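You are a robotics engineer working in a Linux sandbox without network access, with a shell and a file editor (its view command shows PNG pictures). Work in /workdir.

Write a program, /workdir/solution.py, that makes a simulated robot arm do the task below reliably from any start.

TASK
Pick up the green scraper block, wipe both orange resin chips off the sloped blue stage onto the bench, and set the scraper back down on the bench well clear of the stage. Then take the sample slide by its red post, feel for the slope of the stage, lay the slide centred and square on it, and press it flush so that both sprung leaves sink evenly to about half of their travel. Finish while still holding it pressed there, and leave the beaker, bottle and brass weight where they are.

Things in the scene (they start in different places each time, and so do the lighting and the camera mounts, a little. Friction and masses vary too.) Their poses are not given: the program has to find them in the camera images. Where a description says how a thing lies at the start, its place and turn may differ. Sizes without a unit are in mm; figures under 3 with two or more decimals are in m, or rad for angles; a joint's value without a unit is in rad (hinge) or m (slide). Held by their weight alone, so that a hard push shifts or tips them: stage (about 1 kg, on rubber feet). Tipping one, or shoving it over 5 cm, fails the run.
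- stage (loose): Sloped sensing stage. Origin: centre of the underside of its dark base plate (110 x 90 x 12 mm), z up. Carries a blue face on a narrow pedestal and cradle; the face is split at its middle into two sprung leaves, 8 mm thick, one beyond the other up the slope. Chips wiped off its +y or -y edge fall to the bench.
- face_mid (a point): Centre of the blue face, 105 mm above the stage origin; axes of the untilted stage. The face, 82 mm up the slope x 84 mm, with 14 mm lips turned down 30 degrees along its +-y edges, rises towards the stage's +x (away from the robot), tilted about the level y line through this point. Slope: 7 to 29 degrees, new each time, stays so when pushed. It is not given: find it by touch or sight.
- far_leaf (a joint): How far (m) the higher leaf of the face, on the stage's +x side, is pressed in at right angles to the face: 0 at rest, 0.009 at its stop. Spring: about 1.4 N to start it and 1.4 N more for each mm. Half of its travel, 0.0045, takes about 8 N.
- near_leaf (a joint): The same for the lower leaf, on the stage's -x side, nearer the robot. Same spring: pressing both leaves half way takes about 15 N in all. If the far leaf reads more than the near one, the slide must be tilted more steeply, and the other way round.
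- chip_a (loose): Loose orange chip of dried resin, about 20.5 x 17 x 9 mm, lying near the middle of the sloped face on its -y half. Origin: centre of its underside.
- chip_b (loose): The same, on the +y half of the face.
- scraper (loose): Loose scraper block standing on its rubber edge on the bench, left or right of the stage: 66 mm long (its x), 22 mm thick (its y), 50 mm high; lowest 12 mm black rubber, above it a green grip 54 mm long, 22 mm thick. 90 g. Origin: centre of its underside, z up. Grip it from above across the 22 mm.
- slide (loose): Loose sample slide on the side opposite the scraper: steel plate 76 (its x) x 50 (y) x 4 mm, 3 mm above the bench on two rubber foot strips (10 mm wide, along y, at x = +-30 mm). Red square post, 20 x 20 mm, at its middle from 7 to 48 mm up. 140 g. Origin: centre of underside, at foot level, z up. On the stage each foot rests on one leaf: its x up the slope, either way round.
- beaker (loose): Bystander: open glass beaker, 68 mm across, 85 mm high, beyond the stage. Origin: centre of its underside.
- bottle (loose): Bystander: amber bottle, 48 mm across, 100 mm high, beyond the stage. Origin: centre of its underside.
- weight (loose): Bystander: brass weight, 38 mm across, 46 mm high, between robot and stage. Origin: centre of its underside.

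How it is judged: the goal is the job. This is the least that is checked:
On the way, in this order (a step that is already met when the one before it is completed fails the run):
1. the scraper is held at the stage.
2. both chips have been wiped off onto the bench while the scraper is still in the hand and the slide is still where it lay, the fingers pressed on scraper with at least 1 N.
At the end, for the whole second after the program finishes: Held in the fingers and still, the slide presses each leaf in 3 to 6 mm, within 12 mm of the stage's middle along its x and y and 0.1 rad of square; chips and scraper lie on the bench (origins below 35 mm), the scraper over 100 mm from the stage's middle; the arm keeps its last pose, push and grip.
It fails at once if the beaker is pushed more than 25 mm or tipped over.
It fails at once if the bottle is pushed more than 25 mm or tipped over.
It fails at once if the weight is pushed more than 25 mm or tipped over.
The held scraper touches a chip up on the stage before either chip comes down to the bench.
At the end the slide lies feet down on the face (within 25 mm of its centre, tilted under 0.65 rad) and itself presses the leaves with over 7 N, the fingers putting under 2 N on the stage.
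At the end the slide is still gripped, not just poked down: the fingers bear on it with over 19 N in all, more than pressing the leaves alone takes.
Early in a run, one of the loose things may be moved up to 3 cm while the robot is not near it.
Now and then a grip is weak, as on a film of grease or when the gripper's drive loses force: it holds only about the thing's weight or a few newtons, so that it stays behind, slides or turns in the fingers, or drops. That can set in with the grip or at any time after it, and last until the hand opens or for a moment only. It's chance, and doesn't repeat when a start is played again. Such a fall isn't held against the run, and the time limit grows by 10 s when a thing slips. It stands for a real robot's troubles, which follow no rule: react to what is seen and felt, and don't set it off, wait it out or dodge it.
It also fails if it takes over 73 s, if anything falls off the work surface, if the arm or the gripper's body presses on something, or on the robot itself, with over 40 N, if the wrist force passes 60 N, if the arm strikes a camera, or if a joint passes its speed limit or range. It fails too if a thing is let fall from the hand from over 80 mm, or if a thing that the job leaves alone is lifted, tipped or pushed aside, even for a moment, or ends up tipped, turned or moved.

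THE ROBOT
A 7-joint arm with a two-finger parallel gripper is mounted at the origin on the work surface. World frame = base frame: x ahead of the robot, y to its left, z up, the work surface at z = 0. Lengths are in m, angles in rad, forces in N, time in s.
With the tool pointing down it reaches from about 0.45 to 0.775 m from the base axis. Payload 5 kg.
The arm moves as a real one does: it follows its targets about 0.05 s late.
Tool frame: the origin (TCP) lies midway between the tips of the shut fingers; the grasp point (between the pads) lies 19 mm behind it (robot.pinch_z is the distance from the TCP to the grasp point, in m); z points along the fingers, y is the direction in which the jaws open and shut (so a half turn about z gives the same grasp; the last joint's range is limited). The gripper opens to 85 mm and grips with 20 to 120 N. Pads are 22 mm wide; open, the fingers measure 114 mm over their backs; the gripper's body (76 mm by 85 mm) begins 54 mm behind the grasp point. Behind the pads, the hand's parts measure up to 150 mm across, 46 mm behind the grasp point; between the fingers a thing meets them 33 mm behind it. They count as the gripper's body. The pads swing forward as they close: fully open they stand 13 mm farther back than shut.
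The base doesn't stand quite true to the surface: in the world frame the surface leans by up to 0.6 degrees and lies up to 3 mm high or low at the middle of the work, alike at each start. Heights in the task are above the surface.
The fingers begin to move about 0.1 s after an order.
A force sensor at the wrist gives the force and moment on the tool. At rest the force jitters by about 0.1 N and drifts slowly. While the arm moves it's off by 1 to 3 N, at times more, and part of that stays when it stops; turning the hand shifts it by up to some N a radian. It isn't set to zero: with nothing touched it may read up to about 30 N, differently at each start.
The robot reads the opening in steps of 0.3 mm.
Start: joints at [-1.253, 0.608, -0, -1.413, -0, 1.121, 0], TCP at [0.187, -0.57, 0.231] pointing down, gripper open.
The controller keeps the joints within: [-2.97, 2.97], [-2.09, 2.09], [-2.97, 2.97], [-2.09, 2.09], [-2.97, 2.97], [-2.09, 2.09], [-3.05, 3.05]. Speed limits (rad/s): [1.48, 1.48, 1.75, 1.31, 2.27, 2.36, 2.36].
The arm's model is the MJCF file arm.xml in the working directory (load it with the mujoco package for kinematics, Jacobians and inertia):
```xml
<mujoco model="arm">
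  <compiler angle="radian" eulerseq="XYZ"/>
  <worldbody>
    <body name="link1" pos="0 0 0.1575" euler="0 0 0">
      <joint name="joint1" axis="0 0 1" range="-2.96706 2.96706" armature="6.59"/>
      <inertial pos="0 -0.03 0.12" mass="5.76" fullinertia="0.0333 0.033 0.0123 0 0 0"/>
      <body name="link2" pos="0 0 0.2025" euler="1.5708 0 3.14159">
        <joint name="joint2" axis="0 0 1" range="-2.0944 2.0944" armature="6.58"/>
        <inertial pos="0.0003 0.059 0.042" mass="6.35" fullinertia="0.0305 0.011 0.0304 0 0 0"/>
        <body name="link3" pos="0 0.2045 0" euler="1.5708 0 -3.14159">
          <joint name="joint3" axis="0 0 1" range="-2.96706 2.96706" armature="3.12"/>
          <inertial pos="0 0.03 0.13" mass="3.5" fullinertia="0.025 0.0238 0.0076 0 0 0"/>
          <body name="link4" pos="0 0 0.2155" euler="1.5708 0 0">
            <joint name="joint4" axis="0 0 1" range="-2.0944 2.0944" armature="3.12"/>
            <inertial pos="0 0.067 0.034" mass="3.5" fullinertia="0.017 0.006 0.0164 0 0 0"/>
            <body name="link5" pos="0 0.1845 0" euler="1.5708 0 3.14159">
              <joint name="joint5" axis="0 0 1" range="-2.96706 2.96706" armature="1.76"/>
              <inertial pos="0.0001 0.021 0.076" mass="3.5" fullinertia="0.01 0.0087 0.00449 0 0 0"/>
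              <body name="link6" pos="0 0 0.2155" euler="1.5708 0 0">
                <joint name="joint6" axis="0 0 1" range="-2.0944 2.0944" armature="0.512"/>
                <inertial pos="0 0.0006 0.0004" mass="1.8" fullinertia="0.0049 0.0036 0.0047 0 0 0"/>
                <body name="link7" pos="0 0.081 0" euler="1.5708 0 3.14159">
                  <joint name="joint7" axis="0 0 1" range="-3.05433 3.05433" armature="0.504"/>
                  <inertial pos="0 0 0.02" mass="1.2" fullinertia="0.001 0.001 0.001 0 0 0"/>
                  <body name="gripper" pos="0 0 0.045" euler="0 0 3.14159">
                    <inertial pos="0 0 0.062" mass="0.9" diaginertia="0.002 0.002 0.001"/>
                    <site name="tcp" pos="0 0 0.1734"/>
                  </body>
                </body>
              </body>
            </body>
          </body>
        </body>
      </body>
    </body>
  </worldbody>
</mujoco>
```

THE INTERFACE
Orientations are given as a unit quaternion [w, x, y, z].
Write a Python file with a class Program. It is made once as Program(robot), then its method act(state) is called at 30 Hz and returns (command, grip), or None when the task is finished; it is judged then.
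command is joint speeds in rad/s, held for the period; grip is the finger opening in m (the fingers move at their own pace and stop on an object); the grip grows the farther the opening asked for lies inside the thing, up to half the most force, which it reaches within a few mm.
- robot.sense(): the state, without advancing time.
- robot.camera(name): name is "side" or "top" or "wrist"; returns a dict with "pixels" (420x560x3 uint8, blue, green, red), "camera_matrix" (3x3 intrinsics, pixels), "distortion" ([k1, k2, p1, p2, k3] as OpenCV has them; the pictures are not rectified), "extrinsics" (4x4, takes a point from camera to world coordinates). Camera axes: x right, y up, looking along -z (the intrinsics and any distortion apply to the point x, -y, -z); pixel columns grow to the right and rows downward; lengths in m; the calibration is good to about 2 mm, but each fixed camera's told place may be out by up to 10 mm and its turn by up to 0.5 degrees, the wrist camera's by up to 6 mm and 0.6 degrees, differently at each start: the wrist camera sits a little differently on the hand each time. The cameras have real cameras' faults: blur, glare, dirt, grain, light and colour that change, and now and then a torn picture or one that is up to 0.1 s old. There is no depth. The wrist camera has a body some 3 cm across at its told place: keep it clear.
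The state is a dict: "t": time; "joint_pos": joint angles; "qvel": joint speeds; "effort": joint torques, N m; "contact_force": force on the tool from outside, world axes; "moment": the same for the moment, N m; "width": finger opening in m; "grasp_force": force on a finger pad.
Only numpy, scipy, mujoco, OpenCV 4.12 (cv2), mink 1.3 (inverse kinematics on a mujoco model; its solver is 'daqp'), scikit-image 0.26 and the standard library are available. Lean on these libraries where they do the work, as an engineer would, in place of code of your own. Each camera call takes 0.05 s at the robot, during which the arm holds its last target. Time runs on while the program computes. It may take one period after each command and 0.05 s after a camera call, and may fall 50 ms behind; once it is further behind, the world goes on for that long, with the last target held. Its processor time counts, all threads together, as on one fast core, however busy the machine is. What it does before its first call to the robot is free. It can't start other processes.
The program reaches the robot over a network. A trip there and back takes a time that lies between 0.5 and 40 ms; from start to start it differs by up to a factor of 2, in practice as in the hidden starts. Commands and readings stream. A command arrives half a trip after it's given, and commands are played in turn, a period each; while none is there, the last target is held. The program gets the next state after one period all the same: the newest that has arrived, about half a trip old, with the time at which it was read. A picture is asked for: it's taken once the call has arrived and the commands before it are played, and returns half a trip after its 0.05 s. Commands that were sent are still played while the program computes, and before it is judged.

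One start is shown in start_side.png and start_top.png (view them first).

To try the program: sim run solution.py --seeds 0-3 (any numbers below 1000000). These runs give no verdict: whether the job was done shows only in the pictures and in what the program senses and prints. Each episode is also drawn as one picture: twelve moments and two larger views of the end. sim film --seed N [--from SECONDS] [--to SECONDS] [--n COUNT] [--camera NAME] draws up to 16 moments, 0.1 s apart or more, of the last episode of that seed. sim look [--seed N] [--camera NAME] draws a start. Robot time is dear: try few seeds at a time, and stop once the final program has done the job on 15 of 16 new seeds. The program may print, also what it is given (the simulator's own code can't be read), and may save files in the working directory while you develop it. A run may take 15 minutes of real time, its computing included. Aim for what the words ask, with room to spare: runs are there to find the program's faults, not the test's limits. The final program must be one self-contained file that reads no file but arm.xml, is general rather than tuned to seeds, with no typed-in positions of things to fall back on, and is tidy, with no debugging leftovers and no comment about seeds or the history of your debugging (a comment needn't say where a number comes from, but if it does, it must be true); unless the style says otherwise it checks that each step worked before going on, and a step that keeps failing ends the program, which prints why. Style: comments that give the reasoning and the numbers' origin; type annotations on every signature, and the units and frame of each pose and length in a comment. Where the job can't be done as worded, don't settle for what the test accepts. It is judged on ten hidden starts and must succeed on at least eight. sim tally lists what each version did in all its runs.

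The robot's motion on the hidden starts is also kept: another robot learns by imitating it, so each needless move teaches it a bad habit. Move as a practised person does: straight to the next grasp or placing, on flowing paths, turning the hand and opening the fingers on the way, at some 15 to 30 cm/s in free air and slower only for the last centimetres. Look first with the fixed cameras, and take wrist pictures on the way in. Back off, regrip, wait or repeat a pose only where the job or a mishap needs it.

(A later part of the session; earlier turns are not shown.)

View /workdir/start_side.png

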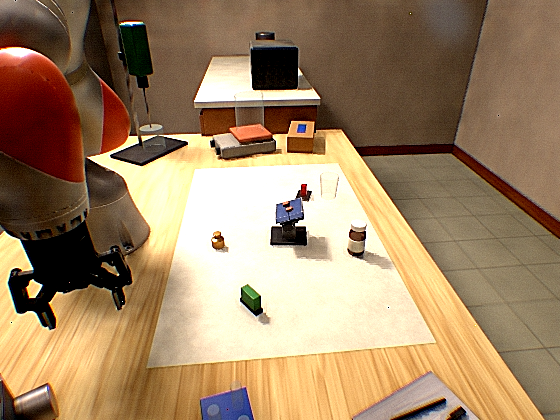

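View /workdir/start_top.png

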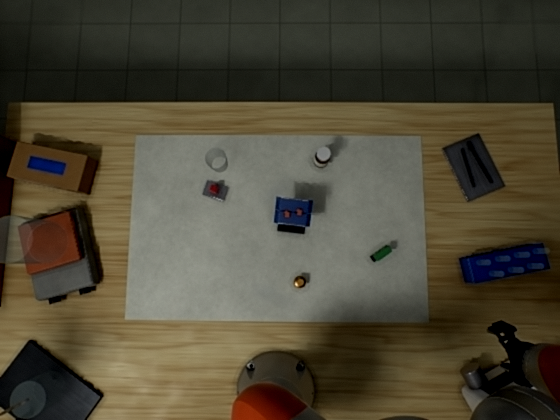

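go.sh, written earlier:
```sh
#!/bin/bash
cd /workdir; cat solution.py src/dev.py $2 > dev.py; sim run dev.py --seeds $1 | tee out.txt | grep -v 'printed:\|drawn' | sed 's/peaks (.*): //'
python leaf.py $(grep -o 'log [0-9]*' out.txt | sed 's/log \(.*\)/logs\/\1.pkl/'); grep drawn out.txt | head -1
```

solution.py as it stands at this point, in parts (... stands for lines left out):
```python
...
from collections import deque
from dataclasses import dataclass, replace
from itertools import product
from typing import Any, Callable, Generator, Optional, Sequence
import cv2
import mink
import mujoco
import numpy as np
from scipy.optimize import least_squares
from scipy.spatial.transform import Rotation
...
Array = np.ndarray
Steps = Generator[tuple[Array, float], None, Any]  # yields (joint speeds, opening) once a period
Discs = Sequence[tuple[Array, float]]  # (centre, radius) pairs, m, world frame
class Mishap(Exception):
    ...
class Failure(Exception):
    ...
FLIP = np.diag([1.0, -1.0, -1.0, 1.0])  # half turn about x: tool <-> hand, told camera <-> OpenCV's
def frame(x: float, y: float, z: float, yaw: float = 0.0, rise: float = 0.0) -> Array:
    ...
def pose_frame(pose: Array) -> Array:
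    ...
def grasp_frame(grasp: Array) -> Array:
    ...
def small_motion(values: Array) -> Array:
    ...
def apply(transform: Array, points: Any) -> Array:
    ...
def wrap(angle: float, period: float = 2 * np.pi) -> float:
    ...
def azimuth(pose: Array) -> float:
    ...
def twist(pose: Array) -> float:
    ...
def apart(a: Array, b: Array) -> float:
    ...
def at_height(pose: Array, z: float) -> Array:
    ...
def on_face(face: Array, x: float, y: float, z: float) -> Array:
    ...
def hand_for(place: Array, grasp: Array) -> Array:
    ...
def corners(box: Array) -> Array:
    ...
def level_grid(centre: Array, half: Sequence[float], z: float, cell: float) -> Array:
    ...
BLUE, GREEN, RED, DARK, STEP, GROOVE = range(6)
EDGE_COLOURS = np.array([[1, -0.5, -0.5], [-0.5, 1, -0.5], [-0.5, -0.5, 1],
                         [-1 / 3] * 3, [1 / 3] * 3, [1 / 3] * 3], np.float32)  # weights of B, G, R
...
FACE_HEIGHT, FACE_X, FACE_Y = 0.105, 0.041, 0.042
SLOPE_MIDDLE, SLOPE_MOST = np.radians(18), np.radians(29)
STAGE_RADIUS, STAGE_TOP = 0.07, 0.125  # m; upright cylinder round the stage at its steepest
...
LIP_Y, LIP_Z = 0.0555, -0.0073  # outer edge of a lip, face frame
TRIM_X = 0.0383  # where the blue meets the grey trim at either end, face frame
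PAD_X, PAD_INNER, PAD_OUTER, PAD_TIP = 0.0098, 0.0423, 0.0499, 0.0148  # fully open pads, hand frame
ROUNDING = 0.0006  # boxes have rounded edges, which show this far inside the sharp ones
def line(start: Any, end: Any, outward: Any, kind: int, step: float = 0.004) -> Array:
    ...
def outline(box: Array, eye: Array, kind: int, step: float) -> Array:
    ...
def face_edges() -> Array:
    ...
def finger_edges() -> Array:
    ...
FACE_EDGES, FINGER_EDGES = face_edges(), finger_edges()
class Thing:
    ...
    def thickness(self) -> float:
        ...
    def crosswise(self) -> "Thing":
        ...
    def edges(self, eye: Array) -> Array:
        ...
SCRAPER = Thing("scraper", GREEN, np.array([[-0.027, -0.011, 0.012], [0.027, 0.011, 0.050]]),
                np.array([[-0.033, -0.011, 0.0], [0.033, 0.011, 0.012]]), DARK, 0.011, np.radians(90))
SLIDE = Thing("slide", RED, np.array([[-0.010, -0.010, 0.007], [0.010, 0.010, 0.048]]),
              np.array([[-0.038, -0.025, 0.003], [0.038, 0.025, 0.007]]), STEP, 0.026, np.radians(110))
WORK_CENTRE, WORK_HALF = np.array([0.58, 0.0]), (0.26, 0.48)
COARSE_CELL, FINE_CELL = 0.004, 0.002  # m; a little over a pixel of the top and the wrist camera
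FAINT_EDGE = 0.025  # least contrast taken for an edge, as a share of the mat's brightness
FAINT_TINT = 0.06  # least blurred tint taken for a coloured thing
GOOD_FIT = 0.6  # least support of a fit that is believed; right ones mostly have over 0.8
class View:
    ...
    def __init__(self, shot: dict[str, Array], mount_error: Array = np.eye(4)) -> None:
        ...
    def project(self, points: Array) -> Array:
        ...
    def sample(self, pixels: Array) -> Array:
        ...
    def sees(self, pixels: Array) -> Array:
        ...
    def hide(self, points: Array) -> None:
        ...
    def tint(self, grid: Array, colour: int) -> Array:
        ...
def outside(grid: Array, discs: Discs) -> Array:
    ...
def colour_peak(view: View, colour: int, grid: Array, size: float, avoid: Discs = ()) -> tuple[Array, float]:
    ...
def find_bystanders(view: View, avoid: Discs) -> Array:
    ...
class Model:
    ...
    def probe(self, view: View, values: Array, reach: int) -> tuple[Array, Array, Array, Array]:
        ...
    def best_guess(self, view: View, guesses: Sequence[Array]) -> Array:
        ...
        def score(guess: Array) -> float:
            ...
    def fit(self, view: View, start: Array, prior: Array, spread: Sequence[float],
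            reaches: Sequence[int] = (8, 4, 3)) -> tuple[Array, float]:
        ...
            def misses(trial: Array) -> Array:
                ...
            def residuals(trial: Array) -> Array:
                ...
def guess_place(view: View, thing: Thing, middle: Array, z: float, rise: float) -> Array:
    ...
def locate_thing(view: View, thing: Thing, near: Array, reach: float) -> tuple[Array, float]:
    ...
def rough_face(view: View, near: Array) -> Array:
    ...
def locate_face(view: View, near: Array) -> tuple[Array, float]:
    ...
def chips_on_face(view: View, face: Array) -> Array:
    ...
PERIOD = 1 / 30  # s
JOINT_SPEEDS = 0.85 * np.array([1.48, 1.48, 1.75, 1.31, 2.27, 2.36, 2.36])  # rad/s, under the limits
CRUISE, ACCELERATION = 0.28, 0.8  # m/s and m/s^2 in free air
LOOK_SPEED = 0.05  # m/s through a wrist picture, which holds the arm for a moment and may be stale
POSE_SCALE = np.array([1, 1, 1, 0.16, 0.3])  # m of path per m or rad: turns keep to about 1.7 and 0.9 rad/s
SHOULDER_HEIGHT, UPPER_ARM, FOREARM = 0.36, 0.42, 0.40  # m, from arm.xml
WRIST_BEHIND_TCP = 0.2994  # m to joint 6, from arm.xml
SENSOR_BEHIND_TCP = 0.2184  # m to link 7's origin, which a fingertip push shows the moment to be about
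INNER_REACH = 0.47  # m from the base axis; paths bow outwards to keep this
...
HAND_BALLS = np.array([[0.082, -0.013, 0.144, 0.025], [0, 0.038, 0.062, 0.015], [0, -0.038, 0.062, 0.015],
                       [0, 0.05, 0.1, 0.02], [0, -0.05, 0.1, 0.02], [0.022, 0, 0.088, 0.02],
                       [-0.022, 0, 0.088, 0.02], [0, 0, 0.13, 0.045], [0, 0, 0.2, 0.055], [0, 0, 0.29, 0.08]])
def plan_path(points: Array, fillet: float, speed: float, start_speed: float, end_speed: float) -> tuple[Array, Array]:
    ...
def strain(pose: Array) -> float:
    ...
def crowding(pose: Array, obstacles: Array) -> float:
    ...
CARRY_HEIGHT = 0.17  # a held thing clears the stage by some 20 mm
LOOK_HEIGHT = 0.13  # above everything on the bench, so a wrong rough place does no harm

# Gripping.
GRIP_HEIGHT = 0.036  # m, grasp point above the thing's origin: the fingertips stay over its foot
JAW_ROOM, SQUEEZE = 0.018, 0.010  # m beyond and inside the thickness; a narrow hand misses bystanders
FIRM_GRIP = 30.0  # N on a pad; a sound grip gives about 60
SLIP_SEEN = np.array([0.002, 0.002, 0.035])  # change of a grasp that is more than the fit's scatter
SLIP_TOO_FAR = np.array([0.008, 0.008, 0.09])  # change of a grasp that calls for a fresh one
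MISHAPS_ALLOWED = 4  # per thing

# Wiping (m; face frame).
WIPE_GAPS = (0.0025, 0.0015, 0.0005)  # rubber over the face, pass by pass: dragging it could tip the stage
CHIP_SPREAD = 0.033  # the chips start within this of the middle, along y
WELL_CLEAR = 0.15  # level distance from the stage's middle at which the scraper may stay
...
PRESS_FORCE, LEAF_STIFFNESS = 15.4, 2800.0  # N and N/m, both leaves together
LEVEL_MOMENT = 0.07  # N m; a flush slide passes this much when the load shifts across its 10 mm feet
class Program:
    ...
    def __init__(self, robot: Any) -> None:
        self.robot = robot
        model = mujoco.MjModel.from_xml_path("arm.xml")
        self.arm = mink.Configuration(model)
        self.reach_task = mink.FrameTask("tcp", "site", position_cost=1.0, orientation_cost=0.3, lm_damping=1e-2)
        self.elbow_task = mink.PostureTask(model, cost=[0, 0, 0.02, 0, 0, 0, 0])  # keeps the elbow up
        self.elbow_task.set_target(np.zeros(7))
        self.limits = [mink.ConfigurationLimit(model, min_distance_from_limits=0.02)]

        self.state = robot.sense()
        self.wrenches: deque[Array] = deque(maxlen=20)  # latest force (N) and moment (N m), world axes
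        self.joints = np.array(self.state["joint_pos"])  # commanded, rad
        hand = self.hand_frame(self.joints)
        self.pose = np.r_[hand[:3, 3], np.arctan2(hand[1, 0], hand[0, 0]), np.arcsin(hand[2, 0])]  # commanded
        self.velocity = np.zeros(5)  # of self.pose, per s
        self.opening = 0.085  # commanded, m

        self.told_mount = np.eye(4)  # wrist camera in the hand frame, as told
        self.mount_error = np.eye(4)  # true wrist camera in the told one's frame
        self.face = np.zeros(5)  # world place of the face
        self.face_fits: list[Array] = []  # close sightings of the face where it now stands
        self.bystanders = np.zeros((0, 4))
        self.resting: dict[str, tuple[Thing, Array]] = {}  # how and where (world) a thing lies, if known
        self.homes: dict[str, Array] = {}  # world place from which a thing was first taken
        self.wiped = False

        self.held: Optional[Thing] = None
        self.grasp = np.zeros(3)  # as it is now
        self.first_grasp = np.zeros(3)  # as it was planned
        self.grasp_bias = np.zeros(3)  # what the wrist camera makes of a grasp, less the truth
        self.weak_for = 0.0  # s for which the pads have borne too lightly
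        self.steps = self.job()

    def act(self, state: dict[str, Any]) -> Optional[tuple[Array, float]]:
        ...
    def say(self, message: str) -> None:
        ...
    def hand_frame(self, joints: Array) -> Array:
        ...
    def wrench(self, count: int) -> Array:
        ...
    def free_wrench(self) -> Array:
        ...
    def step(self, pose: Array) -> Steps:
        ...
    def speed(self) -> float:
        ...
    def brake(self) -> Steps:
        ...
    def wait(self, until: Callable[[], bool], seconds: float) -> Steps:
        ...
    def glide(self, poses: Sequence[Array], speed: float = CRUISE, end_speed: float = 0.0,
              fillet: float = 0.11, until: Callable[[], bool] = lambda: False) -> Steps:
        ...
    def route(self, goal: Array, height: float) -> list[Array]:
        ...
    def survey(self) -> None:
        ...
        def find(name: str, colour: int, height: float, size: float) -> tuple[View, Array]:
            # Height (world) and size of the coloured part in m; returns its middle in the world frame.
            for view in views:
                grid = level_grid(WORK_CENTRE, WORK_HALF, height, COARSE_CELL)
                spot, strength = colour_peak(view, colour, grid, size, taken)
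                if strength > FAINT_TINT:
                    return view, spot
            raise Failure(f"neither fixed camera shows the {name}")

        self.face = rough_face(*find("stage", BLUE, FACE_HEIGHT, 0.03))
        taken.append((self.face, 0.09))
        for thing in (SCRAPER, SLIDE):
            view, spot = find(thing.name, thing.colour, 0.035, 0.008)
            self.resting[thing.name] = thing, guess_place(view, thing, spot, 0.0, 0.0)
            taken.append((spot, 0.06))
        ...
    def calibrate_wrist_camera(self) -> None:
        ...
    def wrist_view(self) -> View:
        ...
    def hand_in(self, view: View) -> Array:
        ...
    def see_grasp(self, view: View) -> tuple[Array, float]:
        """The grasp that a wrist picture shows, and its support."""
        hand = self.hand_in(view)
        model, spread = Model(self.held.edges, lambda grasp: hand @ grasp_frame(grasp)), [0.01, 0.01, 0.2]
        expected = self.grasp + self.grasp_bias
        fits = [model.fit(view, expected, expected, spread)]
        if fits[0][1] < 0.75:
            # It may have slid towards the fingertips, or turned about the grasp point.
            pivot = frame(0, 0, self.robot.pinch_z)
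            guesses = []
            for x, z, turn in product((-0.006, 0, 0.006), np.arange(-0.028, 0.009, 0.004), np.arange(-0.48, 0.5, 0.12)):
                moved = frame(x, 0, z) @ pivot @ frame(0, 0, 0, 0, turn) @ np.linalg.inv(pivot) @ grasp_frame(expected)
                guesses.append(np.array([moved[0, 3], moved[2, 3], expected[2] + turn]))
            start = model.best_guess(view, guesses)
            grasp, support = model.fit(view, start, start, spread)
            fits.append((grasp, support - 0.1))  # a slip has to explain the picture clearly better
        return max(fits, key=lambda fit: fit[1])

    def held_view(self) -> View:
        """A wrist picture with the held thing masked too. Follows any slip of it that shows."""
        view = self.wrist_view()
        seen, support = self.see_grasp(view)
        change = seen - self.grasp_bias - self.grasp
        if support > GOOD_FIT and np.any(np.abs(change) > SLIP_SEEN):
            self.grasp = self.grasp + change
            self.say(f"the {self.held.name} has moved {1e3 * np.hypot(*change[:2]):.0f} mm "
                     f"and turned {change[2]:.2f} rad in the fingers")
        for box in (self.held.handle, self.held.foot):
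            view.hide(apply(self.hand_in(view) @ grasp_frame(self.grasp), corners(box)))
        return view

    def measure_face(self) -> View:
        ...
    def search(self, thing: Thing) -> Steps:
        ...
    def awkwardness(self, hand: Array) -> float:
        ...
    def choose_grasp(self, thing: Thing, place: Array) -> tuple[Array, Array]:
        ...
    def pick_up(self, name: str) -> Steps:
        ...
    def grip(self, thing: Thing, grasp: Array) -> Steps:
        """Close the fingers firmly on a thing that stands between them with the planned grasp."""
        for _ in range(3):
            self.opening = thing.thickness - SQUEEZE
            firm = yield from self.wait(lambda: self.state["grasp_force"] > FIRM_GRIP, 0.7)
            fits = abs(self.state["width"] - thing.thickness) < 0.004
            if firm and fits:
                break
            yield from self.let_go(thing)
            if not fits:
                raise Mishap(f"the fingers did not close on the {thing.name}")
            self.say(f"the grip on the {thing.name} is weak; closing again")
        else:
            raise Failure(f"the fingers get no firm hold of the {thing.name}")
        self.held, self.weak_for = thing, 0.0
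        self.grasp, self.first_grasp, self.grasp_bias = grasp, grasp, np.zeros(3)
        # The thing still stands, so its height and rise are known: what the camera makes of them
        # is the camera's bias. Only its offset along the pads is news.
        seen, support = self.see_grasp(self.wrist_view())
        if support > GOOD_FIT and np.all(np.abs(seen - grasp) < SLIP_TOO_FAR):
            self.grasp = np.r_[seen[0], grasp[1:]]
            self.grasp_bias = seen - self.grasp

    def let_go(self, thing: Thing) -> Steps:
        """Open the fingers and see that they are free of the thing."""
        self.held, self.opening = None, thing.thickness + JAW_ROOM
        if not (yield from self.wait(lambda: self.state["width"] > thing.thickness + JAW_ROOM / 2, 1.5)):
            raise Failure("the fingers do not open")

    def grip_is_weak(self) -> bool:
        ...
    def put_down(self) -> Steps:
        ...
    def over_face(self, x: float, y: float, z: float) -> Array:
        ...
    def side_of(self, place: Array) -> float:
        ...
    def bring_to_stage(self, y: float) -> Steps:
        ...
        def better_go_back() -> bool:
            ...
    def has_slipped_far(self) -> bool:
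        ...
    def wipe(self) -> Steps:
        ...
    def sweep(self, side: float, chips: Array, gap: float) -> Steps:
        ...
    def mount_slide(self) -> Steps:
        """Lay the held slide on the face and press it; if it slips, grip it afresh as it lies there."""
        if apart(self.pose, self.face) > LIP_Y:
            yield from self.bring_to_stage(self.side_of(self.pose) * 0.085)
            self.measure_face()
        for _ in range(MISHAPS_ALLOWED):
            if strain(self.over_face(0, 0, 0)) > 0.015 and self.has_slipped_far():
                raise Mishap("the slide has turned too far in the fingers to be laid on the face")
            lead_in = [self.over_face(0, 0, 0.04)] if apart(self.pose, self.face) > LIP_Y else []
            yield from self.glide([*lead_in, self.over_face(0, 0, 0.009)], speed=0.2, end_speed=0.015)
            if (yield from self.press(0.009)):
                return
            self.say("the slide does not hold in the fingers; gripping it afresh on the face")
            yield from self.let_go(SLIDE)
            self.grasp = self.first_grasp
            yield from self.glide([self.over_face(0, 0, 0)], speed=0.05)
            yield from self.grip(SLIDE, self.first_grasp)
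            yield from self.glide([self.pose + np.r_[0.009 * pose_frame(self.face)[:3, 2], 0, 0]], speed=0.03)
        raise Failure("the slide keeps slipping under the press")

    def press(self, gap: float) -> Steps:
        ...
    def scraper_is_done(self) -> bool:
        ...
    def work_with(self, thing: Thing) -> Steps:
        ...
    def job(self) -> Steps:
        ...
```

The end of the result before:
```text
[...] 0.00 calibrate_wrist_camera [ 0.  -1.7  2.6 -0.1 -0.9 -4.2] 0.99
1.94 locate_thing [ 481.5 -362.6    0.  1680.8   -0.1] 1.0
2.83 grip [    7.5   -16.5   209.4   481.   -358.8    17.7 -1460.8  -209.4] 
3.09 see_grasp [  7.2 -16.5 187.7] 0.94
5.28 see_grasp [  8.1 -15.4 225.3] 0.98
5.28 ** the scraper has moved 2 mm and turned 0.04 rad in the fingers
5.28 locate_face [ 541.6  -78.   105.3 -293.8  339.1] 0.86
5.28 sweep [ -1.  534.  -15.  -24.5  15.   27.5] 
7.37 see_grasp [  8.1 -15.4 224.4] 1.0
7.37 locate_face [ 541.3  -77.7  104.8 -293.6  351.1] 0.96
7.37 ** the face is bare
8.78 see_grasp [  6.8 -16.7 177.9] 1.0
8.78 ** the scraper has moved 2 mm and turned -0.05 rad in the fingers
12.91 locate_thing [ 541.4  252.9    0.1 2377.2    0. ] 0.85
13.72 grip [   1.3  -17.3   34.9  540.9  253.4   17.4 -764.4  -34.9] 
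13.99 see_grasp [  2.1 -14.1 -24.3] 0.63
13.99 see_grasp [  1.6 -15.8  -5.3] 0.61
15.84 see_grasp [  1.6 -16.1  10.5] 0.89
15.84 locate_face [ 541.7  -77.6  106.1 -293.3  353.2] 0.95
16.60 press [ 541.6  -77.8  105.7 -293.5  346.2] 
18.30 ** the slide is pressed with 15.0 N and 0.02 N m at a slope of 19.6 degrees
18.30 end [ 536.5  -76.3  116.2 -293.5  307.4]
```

```bash
cd /workdir; python - <<'E'
s=open('solution.py').read()
def rep(a,b):
    global s
    assert s.count(a)==1,a
    s=s.replace(a,b)
rep('''        expected = self.grasp + self.grasp_bias
        fits = [model.fit(view, expected, expected, spread)]
        if fits[0][1] < 0.75:''','''        grasp, support = model.fit(view, self.grasp, self.grasp, spread)
        if support < 0.7:''')
a=s.index("            pivot = frame(0, 0, self.robot.pinch_z)");b=s.index("    def held_view")
s=s[:a]+'''            pivot = np.array([0, 0, self.robot.pinch_z])
            origin = np.array([self.grasp[0], 0, self.grasp[1]]) - pivot
            moves = product((-0.006, 0, 0.006), np.arange(-0.028, 0.009, 0.004), np.arange(-0.48, 0.5, 0.12))
            start = model.best_guess(view, [np.r_[(pivot + apply(frame(x, 0, z, 0, turn), origin))[::2], self.grasp[2] + turn]
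                                            for x, z, turn in moves])
            slipped = model.fit(view, start, start, spread)
            if slipped[1] > support + 0.1:
                grasp, support = slipped
        if abs(grasp[2] - self.grasp[2]) > SLIP_SEEN[2]:
            return grasp, support
        # From this camera a slight turn looks much like a slight shift, so take it as not turned.
        start = np.r_[grasp[:2], self.grasp[2]]
        return model.fit(view, start, start, [0.01, 0.01, 0.0001], (5, 3))[0], support

'''+s[b:]
rep("seen - self.grasp_bias - self.grasp","seen - self.grasp")
rep("            self.grasp = self.grasp + change\n","            self.grasp = seen\n")
a=s.index("        self.grasp, self.first_grasp, self.grasp_bias =");b=s.index("    def let_go")
s=s[:a]+"        self.grasp = self.first_grasp = grasp\n\n"+s[b:]
rep("        self.grasp_bias = np.zeros(3)  # what the wrist camera makes of a grasp, less the truth\n","")
rep("np.array([0.002, 0.002, 0.035])","np.array([0.0025, 0.0025, 0.075])")
rep("np.array([0.008, 0.008, 0.09])","np.array([0.008, 0.008, 0.12])")
rep("0, 0]], speed=0.03)\n        raise Failure(\"the slide keeps","0, 0]], speed=0.03)\n            self.held_view()\n        raise Failure(\"the slide keeps")
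rep("taken.append((spot, 0.06))","taken.append((spot, 0.085))")
open('solution.py','w').write(s)
E
rm logs/*; ./go.sh 6-13; grep -h -A1 'grip \|see_grasp' logs/*.txt | grep 'grip \|see_g' | awk '{ if ($2=="grip") printf "\n%s ",$0; else printf "|%s", $0}' | sed 's/see_grasp//g; s/  */ /g'
```

```text
seed 6: ran (22.79 s)
  {'wrist_N': 14.4, 'joint_speed': 0.85}
    log 22574
     10.2 s: the face is bare
     21.4 s: the slide is pressed with 15.1 N and 0.02 N m at a slope of 28.0 degrees
seed 7: ran (21.59 s)
  {'wrist_N': 14.82, 'joint_speed': 0.52}
    log 22573
      8.7 s: the face is bare
     20.2 s: the slide is pressed with 15.3 N and 0.00 N m at a slope of 13.8 degrees
seed 8: ran (22.02 s)
  {'wrist_N': 14.55, 'joint_speed': 0.85}
    log 22575
      8.1 s: the face is bare
     20.7 s: the slide is pressed with 15.1 N and -0.03 N m at a slope of 25.8 degrees
seed 9: ran (26.36 s, 0.05 s of it while the program computed)
  {'wrist_N': 18.63, 'joint_speed': 0.62}
    log 22576
      7.5 s: the face is bare
     16.1 s: the grip on the slide has gone weak
     16.4 s: the slide has slipped out of the fingers
     22.3 s: the slide does not hold in the fingers; gripping it afresh on the face
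     25.0 s: the slide is pressed with 15.1 N and 0.04 N m at a slope of 23.3 degrees
seed 10: ran (28.52 s)
  {'wrist_N': 7.51, 'joint_speed': 0.57}
    log 23964
      9.6 s: the face is bare
     20.2 s: the slide does not hold in the fingers; gripping it afresh on the face
     21.2 s: the slide has moved 10 mm and turned 0.00 rad in the fingers
     22.0 s: the slide does not hold in the fingers; gripping it afresh on the face
     23.1 s: the slide has moved 11 mm and turned 0.00 rad in the fingers
     24.0 s: the slide does not hold in the fingers; gripping it afresh on the face
     25.1 s: the slide has moved 11 mm and turned 0.00 rad in the fingers
     26.0 s: the slide does not hold in the fingers; gripping it afresh on the face
     27.1 s: the slide has moved 11 mm and turned 0.00 rad in the fingers
     27.1 s: giving up: the slide keeps slipping under the press
seed 11: ran (23.65 s)
  {'wrist_N': 14.63, 'joint_speed': 0.55}
    log 24020
     10.1 s: the face is bare
     20.1 s: the slide has moved 4 mm and turned -0.00 rad in the fingers
     22.3 s: the slide is pressed with 15.0 N and -0.02 N m at a slope of 9.1 degrees
seed 12: ran (19.42 s)
  {'wrist_N': 14.09, 'joint_speed': 0.72}
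    log 24024
      7.1 s: the face is bare
     18.1 s: the slide is pressed with 15.2 N and 0.01 N m at a slope of 15.0 degrees
seed 13: ran (20.92 s)
  {'wrist_N': 14.33, 'joint_speed': 0.47}
    log 25460
      8.9 s: the face is bare
     19.6 s: the slide is pressed with 15.1 N and 0.05 N m at a slope of 8.9 degrees
8 run
logs/22574.pkl far,near mm [3.91 4.92]
logs/22573.pkl far,near mm [3.57 3.8 ]
logs/22575.pkl far,near mm [5.42 6.6 ]
logs/22576.pkl far,near mm [5.46 4.96]
logs/23964.pkl far,near mm [-143.38  -62.22]
logs/24020.pkl far,near mm [3.   3.26]
logs/24024.pkl far,near mm [4.61 5.01]
logs/25460.pkl far,near mm [3.68 3.84]
seed 6 drawn, picture: /workdir/pics/film_37_6.png

4.64 grip [ 3.8 -17.1 104.7 409.8 274.7 17.4 -746.4 -104.7] |6.54 [ 4.2 -16.9 107.7] 1.0|6.54 [ 4.1 -16.9 104.7] 1.0|8.73 [ 4.2 -16.7 104. ] 1.0|8.73 [ 4.2 -16.7 104.7] 1.0|9.88 [ 3.9 -16.9 95.4] 1.0|9.88 [ 4.2 -16.8 104.7] 1.0
15.16 grip [ 0. -17.3 0. 547.1 -400.1 17.4 300.2 -0.1] |17.76 [ 1.4 -14.2 -56.2] 0.86|17.76 [ -0. -18.7 -0. ] 0.62
5.14 grip [ 13.5 -14.7 384. 600. 204.8 18.9 2239.4 -384. ] |7.71 [ 14.1 -13.4 400.4] 0.97|7.71 [ 13.4 -14.2 384. ] 0.97|10.17 [ 13.9 -13.8 396.9] 0.98|10.17 [ 13.5 -14.3 384. ] 0.98|11.55 [ 13.6 -14.3 389. ] 0.8|11.55 [ 13.5 -14.5 384. ] 0.8
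16.29 grip [ 13.5 -14.7 384. 607.6 -228. 18.6 -2214.7 -384. ] |18.82 [ 12.4 -14. 319.6] 0.84|18.82 [ 13.2 -14.5 384. ] 0.65
3.04 grip [ 8.7 -16.2 244.3 594.6 -400.6 17.9 -421.5 -244.3] |5.71 [ 10.2 -14.2 279.7] 1.0|5.71 [ 9.1 -15.1 244.3] 1.0|8.06 [ 9.8 -14.6 270. ] 1.0|8.06 [ 9. -15.2 244.3] 1.0|9.91 [ 9.3 -15.2 266. ] 1.0|9.91 [ 8.7 -15.7 244.3] 1.0
15.65 grip [ 7.5 -16.5 209.4 485.7 325.3 17.7 2155. -209.5] |18.12 [ 7.8 -14. 148.1] 0.94|18.12 [ 7.7 -16.1 209.4] 0.88
2.41 grip [ 6.3 -16.8 174.5 341.3 -374.1 17.7 -399.3 -174.5] |5.28 [ 7.2 -14.8 213.9] 0.98|5.28 [ 6.2 -15.4 174.5] 0.97|7.46 [ 6.6 -15.6 198.7] 0.98|7.46 [ 5.8 -16.1 174.5] 1.0|9.54 [ 6.4 -15.6 195. ] 1.0|9.54 [ 5.9 -15.9 174.5] 1.0
15.32 grip [ 1.3 -17.3 34.9 621.8 337.8 17.4 1836.4 -35. ] |16.12 ** the grip on the slide has gone weak
18.33 grip [ 1.3 -17.3 34.9 621.7 315.8 17.4 1793.1 -34.9] |20.53 [ 1.4 -15.2 1.5] 0.98|20.53 [ 1.2 -17. 34.9] 0.98
22.73 grip [ 1.3 -17.3 34.9 591.9 44.6 121.3 195.5 371.9] |23.36 [ -0.2 -15.8 -12.9] 0.92|23.36 [ -0.9 -18.7 34.9] 0.94
4.94 grip [ 7.5 -16.5 209.4 566.7 345.3 17.8 -924.1 -209.4] |7.41 [ 7.7 -16.7 229.6] 1.0|7.41 [ 7. -17.2 209.4] 1.0|9.57 [ 7.3 -17. 221.6] 1.0|9.57 [ 7. -17.3 209.4] 0.98|11.12 [ 6.5 -18. 195. ] 1.0|11.12 [ 6.9 -17.8 209.4] 1.0
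16.49 grip [ 0. -17.3 0. 420.3 -357.2 17.3 -802. -0.1] |18.56 [ 1.1 -14.5 -31. ] 1.0|18.56 [ 0.8 -16.3 -0. ] 1.0|18.56 [ 1.1 -14.3 -33.3] 1.0|18.56 [ 0.8 -16.2 -0. ] 0.98
20.52 grip [ 0. -17.3 0. 556.9 -17.8 135.2 -241.3 271.1] |21.16 [ -2.8 -30.6 40.8] 0.89|21.16 [ -1.9 -27.5 0. ] 0.92
22.52 grip [ 0. -17.3 0. 556.9 -17.8 135.2 -241.3 271.1] |23.15 [ -4.1 -27.6 4.3] 0.97|23.15 [ -4. -27.4 0. ] 0.97
24.50 grip [ 0. -17.3 0. 556.9 -17.8 135.2 -241.3 271.1] |25.13 [ -4.2 -27.9 6.7] 0.95|25.13 [ -4.2 -27.5 0. ] 0.95
26.48 grip [ 0. -17.3 0. 556.9 -17.8 135.2 -241.3 271.1] |27.12 [ -4.3 -28. 9.8] 0.95|27.12 [ -4.2 -27.5 0. ] 0.95
5.34 grip [ 13.5 -14.7 384. 450.3 371.1 18.8 1129.5 -384. ] |7.71 [ 14.6 -12.6 396.9] 0.98|7.71 [ 14.2 -13.1 384. ] 0.98|10.12 [ 15. -12.4 409.5] 1.0|10.12 [ 14.1 -13.3 384. ] 1.0|11.44 [ 14.6 -13.1 402.5] 1.0|11.44 [ 14. -13.8 384. ] 1.0
17.35 grip [ 0. -17.3 0. 451.3 -391.7 17.4 -2053.6 -0.1] |20.08 [ 1.7 -18.7 -33.1] 0.92|20.08 [ 1.2 -20.8 -0. ] 0.87
2.77 grip [ 13.5 -14.7 384. 420.2 -284.1 18.9 -672.9 -383.9] |4.94 [ 14.4 -12.5 407.9] 0.93|4.94 [ 13.4 -13.5 384. ] 0.92|7.09 [ 14.6 -12.1 412.8] 1.0|7.09 [ 13.4 -13.3 384. ] 1.0|8.35 [ 14.2 -13. 404.4] 1.0|8.35 [ 13.4 -13.9 384. ] 1.0
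13.52 grip [ 5. -16.9 139.6 581.7 340.6 17.4 392.8 -139.7] |15.65 [ 5.6 -14.4 75.3] 0.82|15.65 [ 5.1 -17.5 139.6] 0.71
4.47 grip [ 7.5 -16.5 209.4 434. 188.2 17.6 -14.2 -209.4] |6.54 [ 7. -16.2 225.9] 1.0|6.54 [ 6.4 -16.7 209.4] 1.0|8.93 [ 6.9 -16.3 219.7] 1.0|8.93 [ 6.6 -16.5 209.4] 1.0|10.25 [ 6.7 -16.5 215.4] 1.0|10.25 [ 6.5 -16.6 209.4] 1.0
15.16 grip [ 0. -17.3 0. 572.9 -354.8 17.3 -1348. 0.1] |17.16 [ 0.4 -14.7 -25.1] 0.75|17.16 [ -0.1 -16.4 -0. ] 0.66
```

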